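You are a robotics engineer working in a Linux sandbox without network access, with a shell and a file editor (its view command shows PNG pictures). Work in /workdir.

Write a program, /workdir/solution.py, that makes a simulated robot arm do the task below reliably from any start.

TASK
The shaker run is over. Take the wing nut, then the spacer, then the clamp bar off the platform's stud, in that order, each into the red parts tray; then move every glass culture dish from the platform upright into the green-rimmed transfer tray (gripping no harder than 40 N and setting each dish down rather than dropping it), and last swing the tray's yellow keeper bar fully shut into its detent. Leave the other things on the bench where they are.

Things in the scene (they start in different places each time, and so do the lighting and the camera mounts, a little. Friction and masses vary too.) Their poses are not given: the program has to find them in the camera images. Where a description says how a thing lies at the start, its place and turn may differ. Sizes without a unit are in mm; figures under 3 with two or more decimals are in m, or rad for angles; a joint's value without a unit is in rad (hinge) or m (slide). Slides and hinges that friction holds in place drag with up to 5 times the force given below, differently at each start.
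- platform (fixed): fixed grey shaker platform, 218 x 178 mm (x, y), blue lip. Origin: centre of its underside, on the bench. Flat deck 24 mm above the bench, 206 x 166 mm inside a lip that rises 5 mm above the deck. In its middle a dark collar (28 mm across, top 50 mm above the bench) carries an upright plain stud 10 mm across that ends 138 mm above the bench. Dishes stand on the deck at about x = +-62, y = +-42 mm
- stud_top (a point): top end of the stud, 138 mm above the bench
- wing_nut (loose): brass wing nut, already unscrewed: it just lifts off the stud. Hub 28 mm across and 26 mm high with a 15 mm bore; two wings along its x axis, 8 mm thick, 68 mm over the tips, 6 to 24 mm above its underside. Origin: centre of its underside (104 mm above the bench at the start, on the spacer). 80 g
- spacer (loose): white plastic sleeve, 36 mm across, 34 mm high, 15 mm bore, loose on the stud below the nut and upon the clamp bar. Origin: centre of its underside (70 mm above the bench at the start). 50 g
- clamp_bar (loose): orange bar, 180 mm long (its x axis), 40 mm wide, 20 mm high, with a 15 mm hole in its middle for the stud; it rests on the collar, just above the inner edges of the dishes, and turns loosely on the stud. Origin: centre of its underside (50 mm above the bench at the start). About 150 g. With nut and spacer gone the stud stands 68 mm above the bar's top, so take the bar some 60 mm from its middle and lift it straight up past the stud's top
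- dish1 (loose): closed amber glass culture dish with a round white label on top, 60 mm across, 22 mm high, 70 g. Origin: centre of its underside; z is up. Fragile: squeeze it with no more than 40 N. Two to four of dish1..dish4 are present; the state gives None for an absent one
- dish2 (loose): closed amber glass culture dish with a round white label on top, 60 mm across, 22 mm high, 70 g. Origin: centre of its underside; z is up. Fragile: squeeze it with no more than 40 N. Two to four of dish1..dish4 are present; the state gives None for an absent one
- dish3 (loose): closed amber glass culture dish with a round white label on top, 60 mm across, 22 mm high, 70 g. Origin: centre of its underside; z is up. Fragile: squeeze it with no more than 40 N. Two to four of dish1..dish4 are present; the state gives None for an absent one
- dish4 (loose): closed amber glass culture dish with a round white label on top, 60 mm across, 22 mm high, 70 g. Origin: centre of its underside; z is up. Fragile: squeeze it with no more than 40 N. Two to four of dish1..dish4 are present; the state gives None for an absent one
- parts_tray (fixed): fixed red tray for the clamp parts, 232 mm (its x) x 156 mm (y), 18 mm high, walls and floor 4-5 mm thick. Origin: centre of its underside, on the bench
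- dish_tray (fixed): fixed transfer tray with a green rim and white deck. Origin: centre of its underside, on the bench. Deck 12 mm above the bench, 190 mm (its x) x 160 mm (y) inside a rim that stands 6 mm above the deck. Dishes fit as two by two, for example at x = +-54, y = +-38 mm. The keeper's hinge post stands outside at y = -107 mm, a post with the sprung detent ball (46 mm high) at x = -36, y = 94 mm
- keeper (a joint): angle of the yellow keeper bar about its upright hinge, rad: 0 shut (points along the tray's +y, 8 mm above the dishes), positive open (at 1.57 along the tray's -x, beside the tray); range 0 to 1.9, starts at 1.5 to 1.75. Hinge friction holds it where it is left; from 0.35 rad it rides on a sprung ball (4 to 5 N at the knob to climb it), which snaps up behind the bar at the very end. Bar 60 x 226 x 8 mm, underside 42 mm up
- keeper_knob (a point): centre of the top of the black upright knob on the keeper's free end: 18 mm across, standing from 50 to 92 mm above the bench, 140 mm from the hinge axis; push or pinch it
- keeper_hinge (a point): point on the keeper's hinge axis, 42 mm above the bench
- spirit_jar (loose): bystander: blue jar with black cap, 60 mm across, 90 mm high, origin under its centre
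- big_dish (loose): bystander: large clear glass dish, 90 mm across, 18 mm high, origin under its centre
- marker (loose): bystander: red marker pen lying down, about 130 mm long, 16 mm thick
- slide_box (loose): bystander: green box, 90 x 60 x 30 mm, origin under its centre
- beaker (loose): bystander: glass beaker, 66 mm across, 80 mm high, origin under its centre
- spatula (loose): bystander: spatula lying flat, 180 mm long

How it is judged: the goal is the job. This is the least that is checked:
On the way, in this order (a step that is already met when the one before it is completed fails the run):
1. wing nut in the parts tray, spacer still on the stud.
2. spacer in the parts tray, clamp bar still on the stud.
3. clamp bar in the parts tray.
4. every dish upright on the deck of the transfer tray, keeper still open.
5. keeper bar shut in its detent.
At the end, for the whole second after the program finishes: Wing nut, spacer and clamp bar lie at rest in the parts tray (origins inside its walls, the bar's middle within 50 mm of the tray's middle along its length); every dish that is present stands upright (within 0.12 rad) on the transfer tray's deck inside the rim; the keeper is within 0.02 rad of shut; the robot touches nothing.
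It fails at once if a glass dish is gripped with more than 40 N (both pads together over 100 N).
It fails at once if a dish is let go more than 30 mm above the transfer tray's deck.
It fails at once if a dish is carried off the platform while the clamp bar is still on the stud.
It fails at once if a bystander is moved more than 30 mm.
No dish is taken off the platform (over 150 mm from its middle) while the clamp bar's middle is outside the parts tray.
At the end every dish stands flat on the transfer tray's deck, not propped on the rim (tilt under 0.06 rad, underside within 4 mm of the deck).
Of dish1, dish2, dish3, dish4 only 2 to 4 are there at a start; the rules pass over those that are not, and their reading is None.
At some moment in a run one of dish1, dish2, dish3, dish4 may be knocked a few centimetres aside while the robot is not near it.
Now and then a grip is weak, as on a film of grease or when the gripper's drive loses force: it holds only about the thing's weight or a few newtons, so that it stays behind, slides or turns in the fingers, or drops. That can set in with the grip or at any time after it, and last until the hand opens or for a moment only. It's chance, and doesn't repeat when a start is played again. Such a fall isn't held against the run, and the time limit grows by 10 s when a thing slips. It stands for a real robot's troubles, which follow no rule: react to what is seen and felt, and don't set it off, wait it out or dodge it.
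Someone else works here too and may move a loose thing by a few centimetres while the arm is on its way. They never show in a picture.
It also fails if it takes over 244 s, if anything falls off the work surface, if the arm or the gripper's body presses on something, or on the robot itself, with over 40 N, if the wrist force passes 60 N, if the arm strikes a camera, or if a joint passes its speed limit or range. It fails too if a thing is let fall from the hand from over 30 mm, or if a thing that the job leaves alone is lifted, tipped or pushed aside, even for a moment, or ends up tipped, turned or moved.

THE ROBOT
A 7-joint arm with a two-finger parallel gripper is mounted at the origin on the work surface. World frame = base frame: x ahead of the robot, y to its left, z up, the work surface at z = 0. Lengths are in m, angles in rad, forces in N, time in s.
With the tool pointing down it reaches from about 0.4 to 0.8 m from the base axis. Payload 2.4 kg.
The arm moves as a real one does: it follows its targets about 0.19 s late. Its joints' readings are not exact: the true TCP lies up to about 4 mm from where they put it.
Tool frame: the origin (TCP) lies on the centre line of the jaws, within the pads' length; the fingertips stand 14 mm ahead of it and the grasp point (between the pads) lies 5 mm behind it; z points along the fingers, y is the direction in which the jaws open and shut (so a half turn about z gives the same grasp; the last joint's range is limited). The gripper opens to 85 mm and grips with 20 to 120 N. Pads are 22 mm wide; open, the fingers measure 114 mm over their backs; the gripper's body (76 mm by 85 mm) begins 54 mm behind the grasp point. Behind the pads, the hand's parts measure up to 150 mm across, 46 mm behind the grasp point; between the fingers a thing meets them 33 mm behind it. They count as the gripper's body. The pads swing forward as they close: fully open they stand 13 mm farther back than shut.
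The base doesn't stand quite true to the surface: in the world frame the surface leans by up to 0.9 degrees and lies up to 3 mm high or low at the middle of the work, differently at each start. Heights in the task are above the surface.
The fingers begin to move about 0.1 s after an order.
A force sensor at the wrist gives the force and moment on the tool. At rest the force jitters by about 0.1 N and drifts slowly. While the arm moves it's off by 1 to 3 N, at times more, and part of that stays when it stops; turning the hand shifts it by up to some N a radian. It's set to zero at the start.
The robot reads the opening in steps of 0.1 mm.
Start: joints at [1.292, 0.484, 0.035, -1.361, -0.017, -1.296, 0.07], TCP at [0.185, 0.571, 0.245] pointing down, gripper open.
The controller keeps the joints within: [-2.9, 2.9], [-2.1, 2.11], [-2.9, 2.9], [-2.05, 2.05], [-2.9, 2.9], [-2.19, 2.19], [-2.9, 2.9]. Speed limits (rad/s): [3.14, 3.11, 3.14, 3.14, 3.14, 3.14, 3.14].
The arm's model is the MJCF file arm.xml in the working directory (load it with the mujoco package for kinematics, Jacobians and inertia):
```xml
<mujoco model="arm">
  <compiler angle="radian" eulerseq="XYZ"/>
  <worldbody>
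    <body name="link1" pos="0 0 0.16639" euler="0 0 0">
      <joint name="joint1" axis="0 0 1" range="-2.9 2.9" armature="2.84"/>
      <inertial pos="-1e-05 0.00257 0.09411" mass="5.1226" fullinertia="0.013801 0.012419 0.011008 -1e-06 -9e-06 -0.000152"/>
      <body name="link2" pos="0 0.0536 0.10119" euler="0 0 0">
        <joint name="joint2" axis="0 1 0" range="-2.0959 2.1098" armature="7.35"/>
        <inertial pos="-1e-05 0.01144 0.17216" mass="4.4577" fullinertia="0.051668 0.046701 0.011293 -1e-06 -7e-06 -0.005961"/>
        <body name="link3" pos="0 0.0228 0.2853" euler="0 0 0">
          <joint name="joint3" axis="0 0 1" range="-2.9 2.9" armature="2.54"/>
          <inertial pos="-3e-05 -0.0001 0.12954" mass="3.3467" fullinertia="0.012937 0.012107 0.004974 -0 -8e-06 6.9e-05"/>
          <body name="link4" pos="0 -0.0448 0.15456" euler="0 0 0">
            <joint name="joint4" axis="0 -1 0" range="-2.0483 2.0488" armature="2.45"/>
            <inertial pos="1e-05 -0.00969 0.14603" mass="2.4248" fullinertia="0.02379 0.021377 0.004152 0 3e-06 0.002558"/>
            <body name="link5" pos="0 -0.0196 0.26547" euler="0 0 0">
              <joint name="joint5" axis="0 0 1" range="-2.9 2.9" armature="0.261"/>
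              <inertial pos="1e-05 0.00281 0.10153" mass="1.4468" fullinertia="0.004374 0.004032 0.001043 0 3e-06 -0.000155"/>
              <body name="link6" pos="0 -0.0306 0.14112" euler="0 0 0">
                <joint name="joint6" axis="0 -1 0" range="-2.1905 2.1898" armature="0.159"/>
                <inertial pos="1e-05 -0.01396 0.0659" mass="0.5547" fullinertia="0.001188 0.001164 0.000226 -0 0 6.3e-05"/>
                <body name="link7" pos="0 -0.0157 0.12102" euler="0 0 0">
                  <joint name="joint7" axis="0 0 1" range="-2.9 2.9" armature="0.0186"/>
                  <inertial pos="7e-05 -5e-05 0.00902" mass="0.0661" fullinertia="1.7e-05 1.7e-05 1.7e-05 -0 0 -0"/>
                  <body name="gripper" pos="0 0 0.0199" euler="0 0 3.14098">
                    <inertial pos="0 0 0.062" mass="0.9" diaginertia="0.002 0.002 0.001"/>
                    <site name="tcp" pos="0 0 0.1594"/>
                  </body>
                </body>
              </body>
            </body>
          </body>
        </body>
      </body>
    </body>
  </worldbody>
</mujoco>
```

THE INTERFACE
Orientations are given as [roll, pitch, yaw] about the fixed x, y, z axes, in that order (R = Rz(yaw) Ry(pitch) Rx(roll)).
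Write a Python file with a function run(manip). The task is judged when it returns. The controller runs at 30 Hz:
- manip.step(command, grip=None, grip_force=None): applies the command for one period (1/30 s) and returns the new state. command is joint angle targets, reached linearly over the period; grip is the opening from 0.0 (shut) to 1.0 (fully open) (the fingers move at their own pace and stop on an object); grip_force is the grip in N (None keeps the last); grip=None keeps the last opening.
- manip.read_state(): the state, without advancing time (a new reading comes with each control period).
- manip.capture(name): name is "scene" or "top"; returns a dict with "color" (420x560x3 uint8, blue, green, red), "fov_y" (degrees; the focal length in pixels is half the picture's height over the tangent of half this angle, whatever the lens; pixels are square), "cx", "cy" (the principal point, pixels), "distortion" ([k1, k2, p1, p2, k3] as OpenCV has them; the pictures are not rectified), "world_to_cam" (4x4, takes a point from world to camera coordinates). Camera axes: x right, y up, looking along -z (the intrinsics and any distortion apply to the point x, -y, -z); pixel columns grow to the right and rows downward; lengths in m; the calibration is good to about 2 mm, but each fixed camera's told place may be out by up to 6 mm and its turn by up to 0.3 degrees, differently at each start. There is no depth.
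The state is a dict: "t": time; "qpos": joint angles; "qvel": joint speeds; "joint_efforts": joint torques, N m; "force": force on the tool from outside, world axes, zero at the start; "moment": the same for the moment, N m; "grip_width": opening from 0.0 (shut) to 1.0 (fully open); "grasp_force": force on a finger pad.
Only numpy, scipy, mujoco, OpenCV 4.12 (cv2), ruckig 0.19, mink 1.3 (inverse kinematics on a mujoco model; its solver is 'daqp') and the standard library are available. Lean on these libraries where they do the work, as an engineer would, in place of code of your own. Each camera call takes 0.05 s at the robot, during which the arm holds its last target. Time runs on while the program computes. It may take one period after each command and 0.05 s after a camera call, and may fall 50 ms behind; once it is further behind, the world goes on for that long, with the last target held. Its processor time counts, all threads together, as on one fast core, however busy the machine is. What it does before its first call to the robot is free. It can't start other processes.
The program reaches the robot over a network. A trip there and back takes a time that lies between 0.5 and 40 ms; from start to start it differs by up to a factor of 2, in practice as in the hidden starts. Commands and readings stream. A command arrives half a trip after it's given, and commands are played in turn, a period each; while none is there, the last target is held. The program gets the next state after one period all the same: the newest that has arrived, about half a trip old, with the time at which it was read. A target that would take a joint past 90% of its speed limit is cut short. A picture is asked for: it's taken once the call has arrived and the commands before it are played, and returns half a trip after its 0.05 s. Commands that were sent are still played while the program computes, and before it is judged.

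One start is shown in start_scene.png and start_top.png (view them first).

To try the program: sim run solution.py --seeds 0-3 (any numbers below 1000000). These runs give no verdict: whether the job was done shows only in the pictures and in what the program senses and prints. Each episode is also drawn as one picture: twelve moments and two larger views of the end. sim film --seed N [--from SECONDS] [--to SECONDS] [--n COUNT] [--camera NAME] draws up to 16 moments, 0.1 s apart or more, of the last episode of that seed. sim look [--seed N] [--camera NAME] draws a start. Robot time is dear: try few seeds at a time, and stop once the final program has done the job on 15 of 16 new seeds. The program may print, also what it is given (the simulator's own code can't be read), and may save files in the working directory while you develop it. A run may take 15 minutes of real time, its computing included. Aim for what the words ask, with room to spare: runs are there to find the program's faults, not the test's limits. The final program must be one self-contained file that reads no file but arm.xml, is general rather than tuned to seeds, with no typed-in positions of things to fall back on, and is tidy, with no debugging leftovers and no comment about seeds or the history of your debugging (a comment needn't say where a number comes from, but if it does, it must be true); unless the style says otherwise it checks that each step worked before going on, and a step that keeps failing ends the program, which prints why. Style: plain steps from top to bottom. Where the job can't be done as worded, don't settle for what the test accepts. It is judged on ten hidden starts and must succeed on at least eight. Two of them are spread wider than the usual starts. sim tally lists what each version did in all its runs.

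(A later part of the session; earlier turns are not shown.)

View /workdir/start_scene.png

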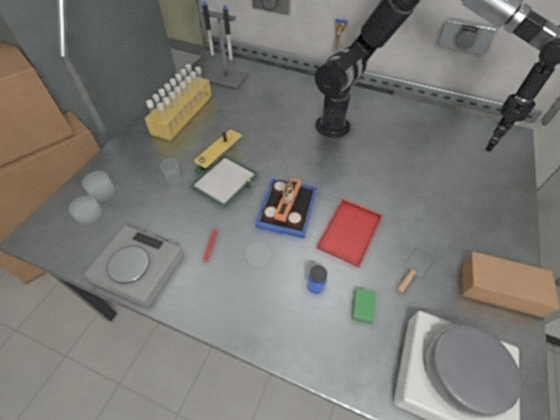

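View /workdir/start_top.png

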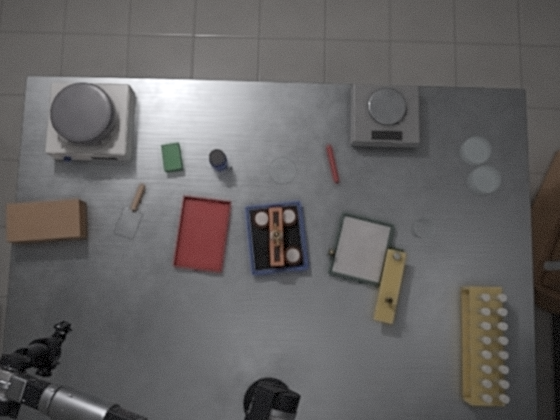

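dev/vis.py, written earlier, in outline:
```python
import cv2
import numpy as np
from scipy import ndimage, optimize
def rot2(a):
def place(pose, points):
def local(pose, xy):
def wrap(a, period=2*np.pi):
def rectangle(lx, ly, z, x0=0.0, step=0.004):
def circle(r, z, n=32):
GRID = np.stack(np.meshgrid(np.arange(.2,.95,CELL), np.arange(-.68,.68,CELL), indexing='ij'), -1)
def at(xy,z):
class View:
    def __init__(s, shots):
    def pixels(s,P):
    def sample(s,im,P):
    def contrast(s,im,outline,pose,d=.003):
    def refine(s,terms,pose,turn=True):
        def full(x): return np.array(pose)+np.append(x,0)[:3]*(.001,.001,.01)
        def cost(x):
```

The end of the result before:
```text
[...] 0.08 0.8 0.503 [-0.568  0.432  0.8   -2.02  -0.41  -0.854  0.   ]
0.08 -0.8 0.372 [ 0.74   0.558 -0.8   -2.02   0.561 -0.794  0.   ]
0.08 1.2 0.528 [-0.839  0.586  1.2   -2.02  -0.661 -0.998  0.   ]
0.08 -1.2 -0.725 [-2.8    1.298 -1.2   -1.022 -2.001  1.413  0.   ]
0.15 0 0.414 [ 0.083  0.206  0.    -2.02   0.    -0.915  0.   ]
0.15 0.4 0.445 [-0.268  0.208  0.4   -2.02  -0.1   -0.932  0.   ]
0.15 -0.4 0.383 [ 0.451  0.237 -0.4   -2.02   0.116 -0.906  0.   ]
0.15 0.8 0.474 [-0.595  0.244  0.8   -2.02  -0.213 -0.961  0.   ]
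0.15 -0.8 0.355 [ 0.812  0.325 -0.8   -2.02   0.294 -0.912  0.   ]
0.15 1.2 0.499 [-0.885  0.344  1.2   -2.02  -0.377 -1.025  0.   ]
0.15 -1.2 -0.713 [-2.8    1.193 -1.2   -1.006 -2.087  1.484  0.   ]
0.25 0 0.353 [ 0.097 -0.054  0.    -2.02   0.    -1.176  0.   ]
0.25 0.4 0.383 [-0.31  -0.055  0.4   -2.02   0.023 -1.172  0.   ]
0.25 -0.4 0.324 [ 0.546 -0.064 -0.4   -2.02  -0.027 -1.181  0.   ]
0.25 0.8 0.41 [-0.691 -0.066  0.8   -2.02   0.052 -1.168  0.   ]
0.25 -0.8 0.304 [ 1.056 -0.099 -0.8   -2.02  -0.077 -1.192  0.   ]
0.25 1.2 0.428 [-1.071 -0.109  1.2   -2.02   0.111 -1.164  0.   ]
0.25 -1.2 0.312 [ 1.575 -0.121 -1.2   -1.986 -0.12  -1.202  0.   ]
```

```bash
cd /workdir; cat > dev/armx.py <<'E'
import mink, mujoco, ruckig
import numpy as np
from scipy.spatial.transform import Rotation
DT=1/30
def attitude(yaw,tilt):
    return Rotation.from_euler('xyz',[np.pi,tilt,yaw]).as_matrix()
class Arm:
    def __init__(s,manip):
        s.m=manip; s.model=mujoco.MjModel.from_xml_path('arm.xml')
        s.cfg=mink.Configuration(s.model); s.data=mujoco.MjData(s.model)
        s.task=mink.FrameTask('tcp','site',1.0,.5)
        s.post=mink.PostureTask(s.model,cost=[0,0,.003,0,0,0,0])
        s.lim=[mink.ConfigurationLimit(s.model,min_distance_from_limits=.04)]
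        s.s=manip.read_state(); s.cfg.update(s.s['qpos'])
        p,R=s.tcp(); s.pose=np.r_[p,np.arctan2(R[1,0],R[0,0]),0]
        s.otg=ruckig.Ruckig(5,DT); s.inp=ruckig.InputParameter(5); s.out=ruckig.OutputParameter(5)
        s.inp.current_position=list(s.pose); s.q3=s.s['qpos'][2]; s.grip=1.;s.force=40
    def tcp(s):
        s.data.qpos[:]=s.s['qpos']; mujoco.mj_kinematics(s.model,s.data)
        return s.data.site_xpos[0].copy(), s.data.site_xmat[0].reshape(3,3).copy()
    def step(s):
        s.q3=max(-.6,s.q3-.015)
        s.post.set_target(np.array([0,0,s.q3,0,0,0,0]))
        s.task.set_target(mink.SE3.from_rotation_and_translation(mink.SO3.from_matrix(attitude(*s.pose[3:])),s.pose[:3]))
        for _ in range(2):
            s.cfg.integrate_inplace(mink.solve_ik(s.cfg,[s.task,s.post],DT,'daqp',1e-8,limits=s.lim),DT)
        s.s=s.m.step(s.cfg.q,s.grip,s.force); s.m.note(s.pose,s.tcp()[0],s.grip)
    def hold(s,t):
        for _ in range(round(t/DT)): s.step()
    def move(s,goal,v=.3,stop=None):
        i=s.inp; i.current_position=list(s.pose); i.current_velocity=[0]*5;i.current_acceleration=[0]*5; i.target_position=list(goal)
        i.max_velocity=[v]*3+[1.5,1];i.max_acceleration=[1]*3+[4,3];i.max_jerk=[6]*3+[25,20]; i.synchronization=ruckig.Synchronization.Phase
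        while True:
            r=s.otg.update(i,s.out); s.out.pass_to_input(i); s.pose=np.array(s.out.new_position); s.step()
            if stop and stop(): return True
            if r==ruckig.Result.Finished: return False
class Rec:
    def __init__(s,m): s.m=m;s.log=[];s.tag=''
    def read_state(s): return s.m.read_state()
    def capture(s,n): return s.m.capture(n)
    def step(s,*a): s.st=s.m.step(*a); return s.st
    def note(s,pose,p,g): s.log.append((s.tag,s.st,pose.copy(),p,g))
E
cat > dev/e1.py <<'E'
import sys,pickle;sys.path.insert(0,'/workdir/dev')
from vis import *
from armx import *
def run(manip):
    m=Rec(manip);a=Arm(m)
    v=View([m.capture('top') for _ in range(2)])
    p,_=v.search(np.clip(-v.yellow,0,.2),.027,.214,.174,.006)
    p,_=v.refine([(v.light,rectangle(.194,.153,.025),-60),(v.gb,rectangle(.226,.186,.02),-40)],p)
    x,y=p[:2]
    m.tag='fly';a.move([x,y,.2,1.05,0]);a.hold(1)
    m.tag='shut';a.grip=0;a.hold(1.2);m.tag='open';a.grip=.5;a.hold(.8);a.grip=0;a.hold(.8)
    m.tag='down';a.move([x,y,.17,1.05,0]);a.hold(.4);f0=a.s['force'].copy()
    a.move([x,y,.12,1.05,0],.015,lambda:a.s['force'][2]-f0[2]>4);m.tag='touch';a.hold(1)
    m.tag='up';a.move([x,y,.2,1.05,0]);a.grip=1;a.hold(.8)
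    m.tag='down2';a.move([x,y,.112+.014-.008,1.05,0],.05);a.hold(.6);f0=a.s['force'].copy()
    m.tag='pinch';a.force=20
    while a.grip>.2:
        a.grip-=.008;a.step()
    a.hold(.6)
    for d in (.002,-.002,0):
        m.tag='side%g'%d;a.move([x-d*np.sin(1.05),y+d*np.cos(1.05),a.pose[2],1.05,0]);a.hold(.7)
    m.tag='f60';a.force=60;a.grip=0;a.hold(.6)
    m.tag='rel';a.grip=1;a.hold(.7)
    pickle.dump(m.log,open('/workdir/data/e1.pkl','wb'))
E
sed -i 's/1\.05/(p[2]+.3)/g' dev/e1.py
sim run dev/e1.py --seeds 0
python - <<'E'
import pickle,numpy as np
np.set_printoptions(precision=1,suppress=True,linewidth=200)
L=pickle.load(open('/workdir/data/e1.pkl','rb'))
for i,(tag,s,pose,p,g) in enumerate(L):
    if i%3==0 or tag in('touch',) : print(tag,'%.2f'%s['t'],'z%.1f'%(p[2]*1000),(p-pose[:3])*1000,s['force'],s['moment']*100,'g%.1f w%.1f f%.1f'%(g*85,s['grip_width']*85,s['grasp_force']))
E
```

```text
seed 0: ran (22.07 s, 0.14 s of it while the program computed)
  peaks (forces smoothed over 0.04 s; joint_speed as a share of its limit): {'wrist_N': 24.76, 'joint_speed': 0.17}
seed 0 drawn, picture: /workdir/pics/film_23_0.png
1 run
fly 0.33 z244.9 [-0.  0.  0.] [-0.   0.1 -0.1] [0.1 0.4 0.3] g85.0 w85.0 f0.0
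fly 0.43 z244.9 [-2.4  2.3  0.3] [0.2 0.  0. ] [ 0.7 -1.9  0.2] g85.0 w85.0 f0.0
fly 0.53 z245.3 [-12.7  11.5   2.1] [-0.6  0.6 -0.7] [ 1.2  2.9 -0. ] g85.0 w85.0 f0.0
fly 0.63 z245.3 [-29.1  28.7   4.8] [-1.1  1.5 -0.7] [3.9 3.8 0.5] g85.0 w85.0 f0.0
fly 0.73 z243.8 [-47.3  48.3   7.2] [-2.5  0.   0.3] [7.1 4.5 0.2] g85.0 w85.0 f0.0
fly 0.83 z240.4 [-60.3  60.9   7.9] [-3.  -0.4  0. ] [ 5.   5.6 -0.5] g85.0 w85.0 f0.0
fly 0.93 z237.1 [-65.5  66.4   8.8] [-0.5 -0.4 -2.3] [ 2.2  1.9 -0.4] g85.0 w85.0 f0.0
fly 1.03 z233.6 [-66.6  68.1   9.4] [0.8 1.5 1.7] [ 0.5  0.2 -0.2] g85.0 w85.0 f0.0
fly 1.13 z229.8 [-66.7  68.7   9.7] [ 1.6  1.2 -0.3] [ 0.1 -1.5 -0.5] g85.0 w85.0 f0.0
fly 1.23 z226.2 [-66.7  69.   10.3] [ 0.7  0.9 -0.2] [-0.8 -2.3  0. ] g85.0 w85.0 f0.0
fly 1.33 z222.8 [-66.6  69.2  11. ] [-1.8  0.3 -0.7] [-0.8 -2.6 -0.6] g85.0 w85.0 f0.0
fly 1.43 z218.1 [-67.   68.7  10.4] [ 1.8 -2.3 -1.1] [-2.6 -2.5 -0.4] g85.0 w85.0 f0.0
fly 1.53 z213.4 [-64.3  65.2   9.4] [-0.3  0.9 -1.1] [-2.4 -2.5 -0.5] g85.0 w85.0 f0.0
fly 1.63 z209.3 [-52.7  54.6   7.9] [ 1.9 -0.6  2.2] [-4.1 -5.9 -1.7] g85.0 w85.0 f0.0
fly 1.73 z205.6 [-34.9  36.4   5.4] [3.3 0.1 0. ] [-7.1 -8.7 -0.7] g85.0 w85.0 f0.0
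fly 1.83 z202.7 [-17.1  17.7   2.7] [ 2.1 -1.3 -0. ] [-8.5 -9.2 -1.3] g85.0 w85.0 f0.0
fly 1.93 z200.9 [-6.1  5.8  0.9] [ 3.1 -1.7  0.3] [-9.8 -9.3 -1.4] g85.0 w85.0 f0.0
fly 2.03 z200.1 [-2.5  2.4  0.1] [ 2.  -0.9 -0.1] [-4.3 -5.1 -1. ] g85.0 w85.0 f0.0
fly 2.13 z200.3 [-1.5  2.   0.3] [ 1.1 -0.9  0. ] [-2.9 -4.4 -1.1] g85.0 w85.0 f0.0
fly 2.23 z200.5 [-1.   1.7  0.5] [ 1.1 -0.7 -0.1] [-3.9 -4.7 -0.9] g85.0 w85.0 f0.0
fly 2.33 z200.5 [-0.7  1.2  0.5] [ 1.3 -0.4 -0.1] [-3.1 -4.  -1.3] g85.0 w85.0 f0.0
fly 2.43 z200.3 [-0.4  0.8  0.3] [ 1.2 -0.9 -0.4] [-3.6 -4.5 -1.5] g85.0 w85.0 f0.0
fly 2.53 z200.1 [-0.3  0.4  0.1] [ 0.6 -1.  -0. ] [-3.  -3.8 -1.3] g85.0 w85.0 f0.0
fly 2.63 z200.1 [-0.1  0.2  0.1] [ 1.1 -0.9 -0.1] [-2.9 -5.2 -1.5] g85.0 w85.0 f0.0
fly 2.73 z200.0 [-0.1  0.1  0. ] [ 1.2 -0.8 -0.4] [-2.7 -4.5 -1.2] g85.0 w85.0 f0.0
fly 2.83 z200.0 [-0.  0.  0.] [ 1.3 -0.9 -0.1] [-3.4 -4.2 -0.5] g85.0 w85.0 f0.0
shut 2.93 z200.0 [-0.  0.  0.] [ 1.3 -0.9 -0.2] [-2.8 -4.3 -1.7] g0.0 w85.0 f0.0
shut 3.03 z200.0 [-0.  0.  0.] [ 1.2 -1.1 -0.4] [-3.1 -4.5 -1.3] g0.0 w82.7 f0.0
shut 3.13 z200.0 [ 0. -0.  0.] [ 1.1 -0.8 -0.3] [-3.4 -4.6 -0.7] g0.0 w69.5 f0.0
shut 3.23 z200.0 [ 0. -0.  0.] [ 1.2 -1.  -0.4] [-3.6 -4.3 -1.4] g0.0 w55.1 f0.0
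shut 3.33 z200.0 [ 0. -0.  0.] [ 1.2 -0.9 -0.2] [-3.4 -4.2 -0.8] g0.0 w39.8 f0.0
shut 3.43 z200.0 [ 0. -0.  0.] [ 1.3 -0.9 -0.2] [-3.6 -3.9 -1.7] g0.0 w24.2 f0.0
shut 3.53 z200.0 [ 0. -0.  0.] [ 1.3 -0.8 -0.2] [-3.4 -4.5 -0.5] g0.0 w8.4 f0.0
shut 3.63 z200.0 [ 0. -0.  0.] [ 1.1 -0.9 -0.3] [-3.7 -3.9 -1.3] g0.0 w0.0 f0.0
shut 3.73 z200.0 [ 0. -0.  0.] [ 1.3 -0.9 -0.2] [-3.2 -4.9 -1.7] g0.0 w0.0 f0.0
shut 3.83 z200.0 [ 0. -0.  0.] [ 1.1 -1.  -0.1] [-3.4 -4.2 -1.3] g0.0 w0.0 f0.0
shut 3.93 z200.0 [ 0. -0.  0.] [ 1.2 -0.9 -0.4] [-3.1 -4.1 -1.5] g0.0 w0.0 f0.0
shut 4.03 z200.0 [ 0. -0.  0.] [ 1.1 -0.9 -0.1] [-3.1 -4.4 -0.7] g0.0 w0.0 f0.0
open 4.13 z200.0 [ 0. -0.  0.] [ 1.3 -1.1  0. ] [-3.5 -4.7 -0.7] g42.5 w0.0 f0.0
open 4.23 z200.0 [ 0. -0.  0.] [ 1.3 -1.  -0.2] [-3.5 -5.  -1.3] g42.5 w2.4 f0.0
open 4.33 z200.0 [ 0. -0.  0.] [ 1.2 -0.9 -0. ] [-3.6 -4.8 -0.7] g42.5 w17.0 f0.0
open 4.43 z200.0 [ 0. -0.  0.] [ 1.2 -0.8 -0. ] [-2.8 -4.3 -1.6] g42.5 w31.9 f0.0
open 4.53 z200.0 [ 0. -0.  0.] [ 1.2 -0.8 -0.3] [-3.  -4.7 -1.3] g42.5 w42.4 f0.0
open 4.63 z200.0 [ 0. -0.  0.] [ 1.3 -0.8 -0.1] [-3.5 -4.3 -0.8] g42.5 w42.5 f0.0
open 4.73 z200.0 [ 0. -0.  0.] [ 1.3 -1.  -0.2] [-3.  -4.4 -0.8] g42.5 w42.5 f0.0
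open 4.83 z200.0 [ 0. -0.  0.] [ 1.2 -1.  -0.1] [-3.6 -4.7 -0.7] g42.5 w42.5 f0.0
open 4.93 z200.0 [ 0. -0.  0.] [ 1.3 -0.8 -0.1] [-3.1 -3.9 -1.4] g0.0 w42.5 f0.0
open 5.03 z200.0 [ 0. -0.  0.] [ 1.3 -1.  -0.2] [-3.8 -3.9 -1.1] g0.0 w40.1 f0.0
open 5.13 z200.0 [ 0. -0.  0.] [ 1.1 -1.  -0.2] [-3.3 -4.9 -1.2] g0.0 w25.5 f0.0
open 5.23 z200.0 [ 0. -0.  0.] [ 1.3 -1.  -0. ] [-3.6 -3.9 -1.6] g0.0 w10.6 f0.0
open 5.33 z200.0 [ 0. -0.  0.] [ 1.2 -1.   0. ] [-3.4 -4.2 -1.7] g0.0 w0.1 f0.0
open 5.43 z200.0 [ 0. -0.  0.] [ 1.3 -0.8 -0.2] [-3.6 -4.8 -1.1] g0.0 w0.0 f0.0
open 5.53 z200.0 [ 0. -0.  0.] [ 1.3 -1.  -0.2] [-3.1 -4.2 -1.1] g0.0 w0.0 f0.0
open 5.63 z200.0 [ 0. -0.  0.] [ 1.2 -0.9 -0. ] [-3.2 -4.3 -0.8] g0.0 w0.0 f0.0
down 5.73 z200.0 [ 0.  -0.   0.3] [ 1.3 -0.9  0.2] [-3.2 -4.7 -1.2] g0.0 w0.0 f0.0
down 5.83 z200.0 [ 0.  -0.   4.6] [ 1.3 -0.9 -0.1] [-3.8 -4.4 -1.1] g0.0 w0.0 f0.0
down 5.93 z199.5 [-0.   0.2 14. ] [ 1.4 -0.9  0.5] [-4.1 -1.7 -1.2] g0.0 w0.0 f0.0
down 6.03 z195.9 [ 1.   0.8 20.6] [ 1.6 -0.9  1. ] [-2.5 -5.2 -0.9] g0.0 w0.0 f0.0
down 6.13 z187.1 [ 0.6  0.2 16.7] [ 0.6 -1.2  0.3] [-3.5 -4.4 -1.2] g0.0 w0.0 f0.0
down 6.23 z177.7 [ 0.  -0.4  7.7] [ 0.4 -1.6 -0. ] [-3.9 -4.6 -1.9] g0.0 w0.0 f0.0
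down 6.33 z172.2 [-0.1 -0.8  2.2] [ 0.7 -1.4  0.3] [-2.7 -4.8 -0.9] g0.0 w0.0 f0.0
down 6.43 z170.7 [ 0.2 -0.6  0.7] [ 1.1 -1.1 -0. ] [-3.6 -4.7 -0.8] g0.0 w0.0 f0.0
down 6.53 z170.4 [ 0.4 -0.5  0.4] [ 1.2 -1.2  0.3] [-2.7 -4.9 -1.2] g0.0 w0.0 f0.0
down 6.63 z170.3 [ 0.3 -0.3  0.3] [ 1.2 -0.9  0.2] [-3.  -4.8 -2.3] g0.0 w0.0 f0.0
down 6.73 z170.3 [ 0.2 -0.1  1. ] [ 1.4 -1.1  0.3] [-3.3 -5.1 -1.1] g0.0 w0.0 f0.0
down 6.83 z170.2 [0.1 0.  2.4] [ 1.2 -1.   0.5] [-3.5 -4.3 -1.5] g0.0 w0.0 f0.0
down 6.93 z169.4 [0.1 0.1 3.1] [ 1.3 -0.9  0.6] [-2.9 -4.1 -1.3] g0.0 w0.0 f0.0
down 7.03 z168.0 [0.  0.1 3.3] [ 1.6 -1.5  0.3] [-3.8 -4.3 -1.2] g0.0 w0.0 f0.0
down 7.13 z166.5 [-0.   0.   3.2] [ 0.9 -0.8  0.6] [-2.5 -3.7 -1.5] g0.0 w0.0 f0.0
down 7.23 z165.0 [-0.   0.   3.2] [ 1.3 -0.5  0. ] [-3.7 -4.3 -1.3] g0.0 w0.0 f0.0
down 7.33 z163.5 [-0.   0.   3.3] [ 1.5 -1.2 -0. ] [-4.  -5.  -1.2] g0.0 w0.0 f0.0
down 7.43 z162.0 [-0.   0.   3.3] [ 1.2 -0.7  0.2] [-3.8 -4.4 -1.1] g0.0 w0.0 f0.0
down 7.53 z160.5 [-0.   0.   3.3] [ 1.5 -0.8  0. ] [-3.4 -4.9 -1.6] g0.0 w0.0 f0.0
down 7.63 z159.0 [-0.   0.   3.3] [ 1.3 -1.   0. ] [-3.5 -4.8 -1.2] g0.0 w0.0 f0.0
down 7.73 z157.5 [-0.   0.   3.3] [ 1.3 -0.6  0.4] [-2.7 -5.3 -0.9] g0.0 w0.0 f0.1
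touch 7.80 z157.3 [ 0.  -0.   3.6] [-0.8  0.2 12.2] [13.4 49.2 -2.3] g0.0 w0.0 f6.0
touch 7.83 z157.3 [0.  0.  3.6] [-2.1 -0.5 13.5] [ 3.4 69.  -2.7] g0.0 w0.0 f6.6
touch 7.87 z157.3 [0.1 0.  3.5] [-2.9 -0.7 16.1] [-0.2 87.4 -2.3] g0.0 w0.0 f8.0
touch 7.90 z157.2 [0.1 0.  3.5] [-3.6 -0.4 19.5] [  1.5 102.9  -2.4] g0.0 w0.0 f9.7
touch 7.93 z157.2 [0.1 0.  3.5] [-4.  -0.5 21. ] [  0.2 113.8  -2.5] g0.0 w0.0 f10.4
touch 7.97 z157.2 [0.1 0.  3.4] [-4.5 -0.8 21.6] [ -1.9 120.7  -1.7] g0.0 w0.0 f10.8
touch 8.00 z157.2 [0.1 0.  3.4] [-4.7 -0.8 22.4] [ -2.7 126.2  -2.3] g0.0 w0.0 f11.1
touch 8.03 z157.2 [0.1 0.  3.4] [-5.  -1.  22.8] [ -3.9 129.5  -1.5] g0.0 w0.0 f11.4
touch 8.07 z157.2 [0.1 0.  3.4] [-5.  -0.9 23.2] [ -5.1 131.9  -2.1] g0.0 w0.0 f11.5
touch 8.10 z157.2 [0.1 0.  3.4] [-4.9 -0.7 23.5] [ -5.2 133.6  -2.7] g0.0 w0.0 f11.7
touch 8.13 z157.2 [0.1 0.  3.4] [-5.  -1.  23.4] [ -6.1 134.1  -2.3] g0.0 w0.0 f11.7
touch 8.17 z157.2 [0.1 0.  3.4] [-5.2 -1.  23.7] [ -7.  135.2  -2.1] g0.0 w0.0 f11.8
touch 8.20 z157.2 [0.1 0.  3.4] [-5.1 -1.  23.7] [ -5.9 136.8  -1.8] g0.0 w0.0 f11.8
touch 8.23 z157.2 [0.1 0.  3.4] [-5.1 -1.  23.9] [ -7.  136.   -2.3] g0.0 w0.0 f11.9
touch 8.27 z157.2 [0.1 0.  3.4] [-5.2 -0.9 23.9] [ -6.6 136.4  -1.8] g0.0 w0.0 f11.9
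touch 8.30 z157.2 [0.1 0.  3.4] [-5.  -1.  23.7] [ -7.2 136.5  -2. ] g0.0 w0.0 f11.9
touch 8.33 z157.2 [0.1 0.  3.4] [-5.1 -1.2 23.8] [ -7.4 137.1  -1.7] g0.0 w0.0 f11.9
touch 8.37 z157.2 [0.1 0.  3.4] [-5.2 -1.1 23.8] [ -6.9 137.8  -1.4] g0.0 w0.0 f11.9
touch 8.40 z157.2 [0.1 0.  3.4] [-5.2 -1.1 23.9] [ -8.1 137.1  -1.5] g0.0 w0.0 f11.9
touch 8.43 z157.2 [0.1 0.  3.4] [-5.3 -1.1 23.9] [ -7.1 137.   -2.1] g0.0 w0.0 f11.9
touch 8.47 z157.2 [0.1 0.  3.4] [-5.3 -1.  24. ] [ -7.3 136.8  -2.6] g0.0 w0.0 f11.9
touch 8.50 z157.2 [0.1 0.  3.4] [-5.1 -0.9 23.9] [ -7.6 137.2  -2.3] g0.0 w0.0 f11.9
touch 8.53 z157.2 [0.1 0.  3.4] [-5.3 -0.9 24. ] [ -6.8 137.4  -1.6] g0.0 w0.0 f11.9
touch 8.57 z157.2 [0.1 0.  3.4] [-5.2 -1.  24. ] [ -7.5 137.3  -2.3] g0.0 w0.0 f11.9
touch 8.60 z157.2 [0.1 0.  3.4] [-5.2 -1.  24. ] [ -7.1 137.9  -2.1] g0.0 w0.0 f11.9
touch 8.63 z157.2 [0.1 0.  3.4] [-5.2 -1.  23.8] [ -7.2 136.9  -2.3] g0.0 w0.0 f11.9
touch 8.67 z157.2 [0.1 0.  3.4] [-5.2 -1.2 23.9] [ -7.5 137.1  -2.5] g0.0 w0.0 f11.9
touch 8.70 z157.2 [0.1 0.  3.4] [-5.1 -1.  23.9] [ -7.5 137.9  -2.3] g0.0 w0.0 f11.9
touch 8.73 z157.2 [0.1 0.  3.4] [-5.1 -1.  24. ] [ -7.3 137.4  -2.4] g0.0 w0.0 f11.9
touch 8.77 z157.2 [0.1 0.  3.4] [-5.2 -1.  23.9] [ -7.8 138.   -2. ] g0.0 w0.0 f11.9
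up 8.83 z157.2 [0.1 0.  3.1] [-5.3 -1.1 24. ] [ -7.  137.5  -2.4] g0.0 w0.0 f11.9
up 8.93 z157.2 [ 0.1  0.  -1.2] [-5.4 -1.  23.9] [ -7.4 136.7  -2.4] g0.0 w0.0 f11.9
up 9.03 z157.2 [  0.1   0.  -12.9] [-4.5 -1.1 23.6] [ -6.5 123.8  -2.2] g0.0 w0.0 f11.6
up 9.13 z158.5 [ -0.3  -0.6 -26.1] [ 1.9 -1.5  0. ] [-3.8 -7.  -1.4] g0.0 w0.0 f0.0
up 9.23 z166.9 [ -1.2  -1.3 -29. ] [ 1.  -0.9 -1.2] [-5.2 -3.6 -1.7] g0.0 w0.0 f0.0
up 9.33 z180.9 [ -0.2  -0.2 -18.9] [ 2.1 -1.4 -0.6] [-2.9 -4.9 -1.8] g0.0 w0.0 f0.0
up 9.43 z192.4 [ 0.3  0.7 -7.6] [ 1.5 -0.4  1.4] [-2.6 -4.4 -1.1] g85.0 w0.0 f0.0
up 9.53 z197.8 [ 0.3  0.6 -2.2] [ 1.7 -1.1 -0.1] [-3.8 -4.8 -1.4] g85.0 w0.0 f0.0
up 9.63 z199.0 [-0.1  0.2 -1. ] [ 1.7 -1.2  0.1] [-3.8 -4.7 -1.8] g85.0 w12.0 f0.0
up 9.73 z199.2 [-0.2 -0.  -0.8] [ 1.3 -1.1 -0.1] [-4.4 -4.6 -0.4] g85.0 w27.0 f0.0
up 9.83 z199.4 [-0.1 -0.1 -0.6] [ 1.3 -1.2  0.1] [-4.3 -4.5 -1.2] g85.0 w41.8 f0.0
up 9.93 z199.6 [-0.1 -0.1 -0.4] [ 1.1 -1.  -0.2] [-4.5 -4.8 -1. ] g85.0 w56.6 f0.0
up 10.03 z199.8 [-0.  -0.1 -0.2] [ 1.4 -0.9 -0.3] [-3.9 -3.7 -1. ] g85.0 w70.8 f0.0
up 10.13 z199.9 [-0.  -0.  -0.1] [ 1.4 -1.2  0. ] [-3.7 -4.2 -1.5] g85.0 w83.8 f0.0
down2 10.23 z200.0 [-0. -0. -0.] [ 1.2 -1.1  0. ] [-4.4 -4.7 -1.2] g85.0 w85.0 f0.0
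down2 10.33 z200.0 [-0.  -0.   2.2] [ 1.3 -1.1 -0.1] [-3.9 -4.3 -1.4] g85.0 w85.0 f0.0
down2 10.43 z200.0 [-0.  -0.   7.1] [ 1.3 -1.3 -0.1] [-3.1 -4.3 -1.1] g85.0 w85.0 f0.0
down2 10.53 z199.4 [ 0.9  0.1 11.5] [ 1.8 -1.3  0.8] [-4.  -5.3 -0.9] g85.0 w85.0 f0.0
down2 10.63 z195.3 [ 0.8  0.1 12.4] [ 2.1 -2.1  0.5] [-3.6 -5.1 -2.1] g85.0 w85.0 f0.0
down2 10.73 z189.6 [ 0.4 -0.2 11.7] [ 1.8 -1.7  0.3] [-3.4 -4.5 -1.7] g85.0 w85.0 f0.0
down2 10.83 z184.2 [ 0.3 -0.4 11.3] [ 0.9 -1.6 -0.2] [-3.5 -4.5 -1.6] g85.0 w85.0 f0.0
down2 10.93 z179.0 [ 0.3 -0.5 11.1] [ 1.6 -1.8 -0.2] [-3.3 -4.6 -1.7] g85.0 w85.0 f0.0
down2 11.03 z173.9 [ 0.3 -0.5 11. ] [ 1.6 -1.7  0.5] [-3.6 -4.6 -1.4] g85.0 w85.0 f0.0
down2 11.13 z168.9 [ 0.3 -0.6 11. ] [ 1.  -1.6  0.3] [-4.  -4.7 -1. ] g85.0 w85.0 f0.0
down2 11.23 z163.9 [ 0.2 -0.4 11. ] [ 1.  -0.3  0.3] [-3.8 -4.5 -0.9] g85.0 w85.0 f0.0
down2 11.33 z158.9 [ 0.1 -0.2 11. ] [ 0.6 -1.3 -0. ] [-3.6 -4.3 -1. ] g85.0 w85.0 f0.0
down2 11.43 z153.9 [ 0.1 -0.1 11. ] [ 1.5 -1.6 -0.9] [-3.4 -5.3 -1.6] g85.0 w85.0 f0.0
down2 11.53 z148.9 [ 0.  0. 11.] [ 1.1 -1.5 -0.2] [-3.2 -4.9 -1.8] g85.0 w85.0 f0.0
down2 11.63 z143.9 [ 0.  0. 11.] [ 1.2 -1.6  1.3] [-3.4 -4.7 -1.1] g85.0 w85.0 f0.0
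down2 11.73 z138.9 [ 0.  0. 11.] [ 2.3 -1.8  0.5] [-4.2 -4.  -1.6] g85.0 w85.0 f0.0
down2 11.83 z133.9 [-0.   0.1 11. ] [ 0.8 -1.5  0.1] [-3.2 -5.1 -1.1] g85.0 w85.0 f0.0
down2 11.93 z128.9 [-0.   0.1 10.2] [ 2.5 -1.8  0.3] [-3.3 -5.5 -0.7] g85.0 w85.0 f0.0
down2 12.03 z124.0 [-0.1  0.1  6. ] [ 1.1 -1.8 -0.5] [-3.7 -4.6 -1.8] g85.0 w85.0 f0.0
down2 12.13 z120.1 [-0.2  0.   2.1] [ 1.5 -1.2 -0.5] [-3.5 -4.5 -1.2] g85.0 w85.0 f0.0
down2 12.23 z118.6 [-0.2  0.1  0.6] [ 1.3 -0.9  0.1] [-3.2 -4.8 -0.9] g85.0 w85.0 f0.0
down2 12.33 z118.3 [-0.   0.2  0.3] [ 1.4 -0.8  0.4] [-3.1 -4.5 -1.8] g85.0 w85.0 f0.0
down2 12.43 z118.3 [0.  0.2 0.3] [ 1.1 -0.8  0.2] [-2.7 -4.2 -0.8] g85.0 w85.0 f0.0
down2 12.53 z118.2 [-0.   0.2  0.2] [ 1.3 -0.8  0.3] [-3.5 -5.  -1.8] g85.0 w85.0 f0.0
down2 12.63 z118.2 [-0.   0.2  0.2] [ 1.2 -0.8  0.5] [-2.5 -4.8 -1.5] g85.0 w85.0 f0.0
pinch 12.73 z118.1 [-0.   0.2  0.1] [ 1.1 -1.   0.2] [-3.3 -4.7 -1.3] g83.0 w85.0 f0.0
pinch 12.83 z118.0 [-0.1  0.2  0. ] [ 1.3 -0.9  0.3] [-3.  -5.1 -2.1] g80.9 w83.8 f0.0
pinch 12.93 z118.0 [-0.1  0.2  0. ] [ 1.2 -0.9  0.1] [-2.9 -4.9 -1.5] g78.9 w81.7 f0.0
pinch 13.03 z118.0 [-0.1  0.2 -0. ] [ 1.3 -0.9  0.2] [-3.3 -4.8 -1.1] g76.8 w79.7 f0.0
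pinch 13.13 z118.0 [-0.1  0.2 -0. ] [ 1.3 -0.9  0.3] [-3.4 -4.9 -1.4] g74.8 w77.6 f0.0
pinch 13.23 z118.0 [-0.1  0.2  0. ] [ 1.4 -0.9  0.1] [-3.  -4.5 -1.5] g72.8 w75.7 f0.0
pinch 13.33 z118.0 [-0.1  0.2 -0. ] [ 1.3 -0.9  0.1] [-3.5 -4.1 -1.1] g70.7 w73.6 f0.0
pinch 13.43 z118.0 [-0.1  0.2 -0. ] [ 1.2 -0.9  0.2] [-3.7 -4.2 -0.9] g68.7 w71.5 f0.0
pinch 13.53 z118.0 [-0.1  0.2  0. ] [ 1.4 -0.9  0.1] [-2.8 -5.3 -2. ] g66.6 w69.5 f0.0
pinch 13.63 z118.0 [-0.1  0.2 -0. ] [ 1.3 -0.9  0.2] [-3.2 -4.8 -0.7] g64.6 w67.4 f0.0
pinch 13.73 z118.0 [-0.1  0.2  0. ] [ 1.4 -0.9  0.3] [-3.5 -4.  -1.4] g62.6 w65.4 f0.0
pinch 13.83 z118.0 [-0.1  0.2 -0. ] [ 1.1 -1.   0.1] [-3.3 -4.2 -1.4] g60.5 w63.4 f0.0
pinch 13.93 z117.9 [-0.2  0.1 -0.1] [ 1.2 -0.9  0.3] [-2.6 -4.3 -1.3] g58.5 w61.3 f0.0
pinch 14.03 z117.9 [-0.2  0.1 -0.1] [ 1.2 -0.8  0.3] [-2.8 -4.4 -2. ] g56.4 w59.3 f0.0
pinch 14.13 z117.9 [-0.2  0.1 -0.1] [ 1.4 -0.9  0.1] [-3.  -4.2 -1.3] g54.4 w57.2 f0.0
pinch 14.23 z117.9 [-0.2  0.1 -0.1] [ 1.3 -1.   0.3] [-2.9 -5.1 -1.2] g52.4 w55.2 f0.0
pinch 14.33 z117.9 [-0.2  0.1 -0.1] [ 1.3 -0.9  0.2] [-2.7 -4.5 -0.3] g50.3 w53.2 f0.0
pinch 14.43 z117.9 [-0.2  0.1 -0.1] [ 1.3 -1.1 -0.1] [-2.8 -4.1 -0.5] g48.3 w51.1 f0.0
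pinch 14.53 z117.9 [-0.2  0.1 -0.1] [ 1.4 -0.9  0.3] [-2.6 -4.6 -1. ] g46.2 w49.1 f0.0
pinch 14.63 z117.9 [-0.2  0.1 -0.1] [ 1.2 -1.1  0.1] [-3.5 -4.7 -0.8] g44.2 w47.0 f0.0
pinch 14.73 z117.9 [-0.2  0.1 -0.1] [ 1.4 -0.9  0.2] [-2.6 -4.5 -2. ] g42.2 w45.0 f0.0
pinch 14.83 z117.9 [-0.2  0.1 -0.1] [ 1.1 -1.   0.1] [-3.4 -5.3 -1.1] g40.1 w43.0 f0.0
pinch 14.93 z117.9 [-0.2  0.1 -0.1] [ 1.3 -1.   0.1] [-3.5 -4.3 -0.9] g38.1 w40.9 f0.0
pinch 15.03 z117.9 [-0.2  0.1 -0.1] [ 1.3 -1.   0.2] [-2.8 -4.7 -1.3] g36.0 w38.9 f0.0
pinch 15.13 z117.9 [-0.2  0.2 -0.1] [ 1.1 -0.6  0.6] [ 2.4 -2.9 -2.1] g34.0 w36.9 f0.1
pinch 15.23 z118.0 [-0.2  0.2 -0. ] [ 1.  -0.8  5. ] [ 4.9  7.5 -3. ] g32.0 w35.0 f9.1
pinch 15.33 z118.0 [-0.2  0.2  0. ] [ 0.4 -0.6  9.7] [ 2.9 17.2 -4.8] g29.9 w34.1 f19.0
pinch 15.43 z118.0 [-0.2  0.2  0. ] [ 0.3 -0.6  9.8] [ 2.9 18.  -4.6] g27.9 w34.1 f19.0
pinch 15.53 z118.0 [-0.2  0.2  0. ] [ 0.3 -0.7  9.7] [ 3.6 17.7 -4.1] g25.8 w34.1 f19.0
pinch 15.63 z118.0 [-0.2  0.2  0. ] [ 0.5 -0.7  9.7] [ 2.7 17.7 -3.7] g23.8 w34.1 f19.0
pinch 15.73 z118.0 [-0.2  0.2  0. ] [ 0.3 -0.7  9.7] [ 2.9 18.4 -4.7] g21.8 w34.1 f19.0
pinch 15.83 z118.0 [-0.2  0.2  0. ] [ 0.4 -0.6  9.8] [ 2.8 18.2 -4.7] g19.7 w34.1 f19.0
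pinch 15.93 z118.0 [-0.2  0.2  0. ] [ 0.5 -0.7  9.9] [ 3.2 17.9 -4.3] g17.7 w34.1 f19.0
pinch 16.03 z118.0 [-0.2  0.2  0. ] [ 0.4 -0.8  9.8] [ 2.4 18.2 -4.1] g17.0 w34.1 f19.0
pinch 16.13 z118.0 [-0.2  0.2  0. ] [ 0.3 -0.8  9.8] [ 3.2 18.3 -4.3] g17.0 w34.1 f19.0
pinch 16.23 z118.0 [-0.2  0.2  0. ] [ 0.4 -0.6  9.7] [ 3.4 17.6 -4.1] g17.0 w34.1 f19.0
pinch 16.33 z118.0 [-0.2  0.2  0. ] [ 0.3 -0.7  9.8] [ 3.7 18.2 -4.5] g17.0 w34.1 f19.0
pinch 16.43 z118.0 [-0.2  0.2  0. ] [ 0.3 -0.9  9.9] [ 3.2 18.2 -4.7] g17.0 w34.1 f19.0
pinch 16.53 z118.0 [-0.2  0.2  0. ] [ 0.2 -0.7  9.9] [ 2.8 18.4 -4.2] g17.0 w34.1 f19.0
side0.002 16.63 z118.0 [-0.1 -0.1  0. ] [ 0.4 -0.8  9.8] [ 3.4 18.  -4.3] g17.0 w34.1 f19.0
side0.002 16.73 z118.0 [ 0.2 -1.6  0. ] [ 0.4 -0.6  9.9] [ 2.9 18.2 -3.7] g17.0 w34.1 f19.0
side0.002 16.83 z118.0 [ 0.3 -1.8  0. ] [ 0.4 -0.6  9.7] [ 2.8 18.4 -3.5] g17.0 w34.1 f19.0
side0.002 16.93 z118.0 [ 0.3 -1.8  0. ] [ 0.6 -0.9  9.9] [ 0.5 17.2 -2.3] g17.0 w34.1 f19.0
side0.002 17.03 z118.0 [ 0.3 -1.8  0. ] [ 0.7 -1.6  9.9] [-14.5  10.3  -1.3] g17.0 w34.1 f19.0
side0.002 17.13 z118.0 [ 0.3 -1.8  0. ] [ 0.8 -1.6  9.8] [-14.7  10.1  -0.7] g17.0 w34.1 f19.0
side0.002 17.23 z118.0 [ 0.3 -1.7  0. ] [ 0.7 -1.8  9.9] [-15.3  11.1  -0.9] g17.0 w34.1 f19.0
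side0.002 17.33 z118.0 [ 0.3 -1.8  0. ] [ 0.7 -1.6  9.7] [-15.1  10.6  -1.2] g17.0 w34.1 f19.0
side0.002 17.43 z118.0 [ 0.3 -1.8  0. ] [ 0.8 -1.7  9.7] [-15.4  10.4  -0.7] g17.0 w34.1 f19.0
side-0.002 17.53 z118.0 [ 0.3 -1.7  0. ] [ 0.8 -1.6  9.6] [-15.1  10.   -0.4] g17.0 w34.1 f19.0
side-0.002 17.63 z118.0 [-0.2  0.1  0. ] [ 0.8 -1.5  9.7] [-14.8  11.2  -0.6] g17.0 w34.1 f19.0
side-0.002 17.73 z118.0 [-0.6  2.1  0. ] [ 0.8 -1.6  9.6] [-14.8  10.8  -0.8] g17.0 w34.1 f19.0
side-0.002 17.83 z118.0 [-0.5  2.   0. ] [-0.4  1.4 10.1] [44.4 35.  -3.4] g17.0 w34.1 f19.1
side-0.002 17.93 z118.0 [-0.3  1.7  0. ] [-0.7  2.2 11.1] [59.  41.2 -3.4] g17.0 w34.1 f19.1
side-0.002 18.03 z118.0 [-0.2  1.4  0. ] [-0.7  2.  10.9] [59.8 40.4 -3.2] g17.0 w34.1 f19.1
side-0.002 18.13 z118.0 [-0.2  1.4 -0. ] [-0.7  2.  11. ] [60.3 40.1 -3. ] g17.0 w34.1 f19.1
side-0.002 18.23 z118.0 [-0.2  1.3  0. ] [-0.6  1.9 10.9] [60.  39.7 -3.8] g17.0 w34.1 f19.1
side-0.002 18.33 z118.0 [-0.2  1.3 -0. ] [-0.5  1.9 10.8] [60.6 39.8 -2.6] g17.0 w34.1 f19.1
side-0.002 18.43 z118.0 [-0.2  1.3 -0. ] [-0.7  2.  10.9] [60.3 40.3 -3. ] g17.0 w34.1 f19.1
side0 18.53 z118.0 [-0.2  1.3 -0. ] [-0.6  2.  10.9] [59.8 41.1 -4.4] g17.0 w34.1 f19.1
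side0 18.63 z118.0 [ 0.1 -0.1 -0. ] [-0.5  1.9 10.6] [60.8 40.6 -2.9] g17.0 w34.1 f19.1
side0 18.73 z118.0 [ 0.3 -0.6 -0. ] [-0.5  2.2 11. ] [59.6 40.2 -3.6] g17.0 w34.1 f19.1
side0 18.83 z118.0 [ 0.3 -0.6 -0. ] [-0.7  2.2 10.9] [60.6 40.5 -1.4] g17.0 w34.1 f19.1
side0 18.93 z118.0 [ 0.2 -0.6 -0. ] [-0.4  1.7 10.5] [51.2 37.7 -1.3] g17.0 w34.1 f19.0
side0 19.03 z118.0 [ 0.2 -0.5 -0. ] [-0.4  1.2 10.5] [44.1 36.  -0.4] g17.0 w34.1 f19.0
side0 19.13 z118.0 [ 0.2 -0.5 -0. ] [-0.3  1.3 10.6] [44.8 35.7 -0.8] g17.0 w34.1 f19.0
side0 19.23 z118.0 [ 0.2 -0.5 -0. ] [-0.4  1.5 10.8] [44.5 35.3 -0.6] g17.0 w34.1 f19.0
side0 19.33 z118.0 [ 0.2 -0.5 -0. ] [-0.5  1.3 10.4] [44.2 35.5  0.1] g17.0 w34.1 f19.0
side0 19.43 z118.0 [ 0.2 -0.5 -0. ] [-0.4  1.4 10.7] [44.5 35.8  0.3] g17.0 w34.1 f19.0
f60 19.53 z118.3 [ 0.3 -0.5  0.3] [-1.6  0.  16.6] [19.7 57.3 -1.2] g0.0 w31.7 f58.1
f60 19.63 z118.3 [ 0.4 -0.5  0.3] [-1.4  0.3 17.9] [20.7 62.  -1.1] g0.0 w31.7 f57.9
f60 19.73 z118.3 [ 0.3 -0.5  0.3] [-1.5  0.1 18. ] [20.7 62.1 -0.3] g0.0 w31.7 f57.9
f60 19.83 z118.3 [ 0.4 -0.5  0.3] [-1.5  0.2 17.9] [20.2 61.9 -0.7] g0.0 w31.7 f57.9
f60 19.93 z118.3 [ 0.4 -0.5  0.3] [-1.6  0.3 17.7] [21.2 62.  -1. ] g0.0 w31.7 f57.9
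f60 20.03 z118.3 [ 0.3 -0.5  0.3] [-1.5  0.1 17.9] [21.1 61.8 -1.3] g0.0 w31.7 f57.9
rel 20.13 z118.3 [ 0.4 -0.5  0.3] [-1.6  0.2 18. ] [21.5 63.  -0.8] g85.0 w31.7 f57.9
rel 20.23 z118.0 [ 0.3 -0.6 -0. ] [ 1.4 -1.2  0.6] [-3.7 -6.  -1.6] g85.0 w38.7 f0.0
rel 20.33 z117.8 [ 0.2 -0.7 -0.2] [ 1.4 -0.9  0.2] [-2.5 -4.6 -2.3] g85.0 w53.4 f0.0
rel 20.43 z117.8 [ 0.2 -0.7 -0.2] [ 1.5 -1.   0.1] [-3.3 -4.  -1.8] g85.0 w67.9 f0.0
rel 20.53 z117.8 [ 0.2 -0.7 -0.2] [ 1.6 -1.   0.1] [-4.1 -5.2 -0.7] g85.0 w81.2 f0.0
rel 20.63 z117.8 [ 0.2 -0.7 -0.2] [ 1.5 -1.1  0.1] [-3.5 -6.1 -1.1] g85.0 w85.0 f0.0
rel 20.73 z117.8 [ 0.2 -0.7 -0.2] [ 1.4 -0.8  0.1] [-2.8 -5.1 -1.7] g85.0 w85.0 f0.0
```

```bash
cd /workdir; sim film --seed 0 --from 7.5 --to 20 --n 4 --camera scene
```

View /workdir/pics/film_23_0.png

```text
picture: /workdir/pics/part_0_0.png
```

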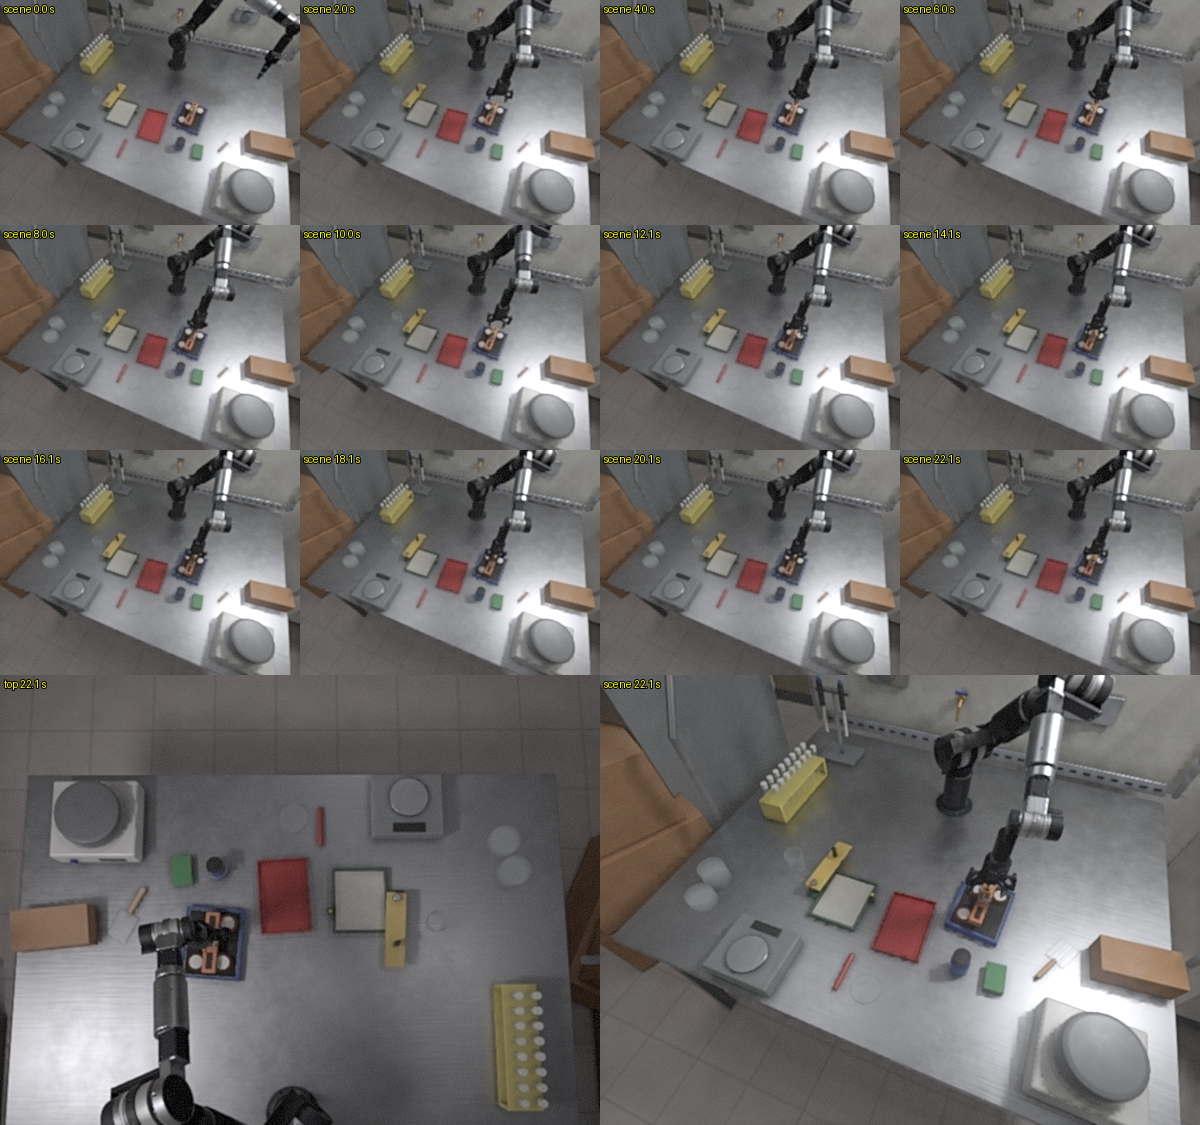

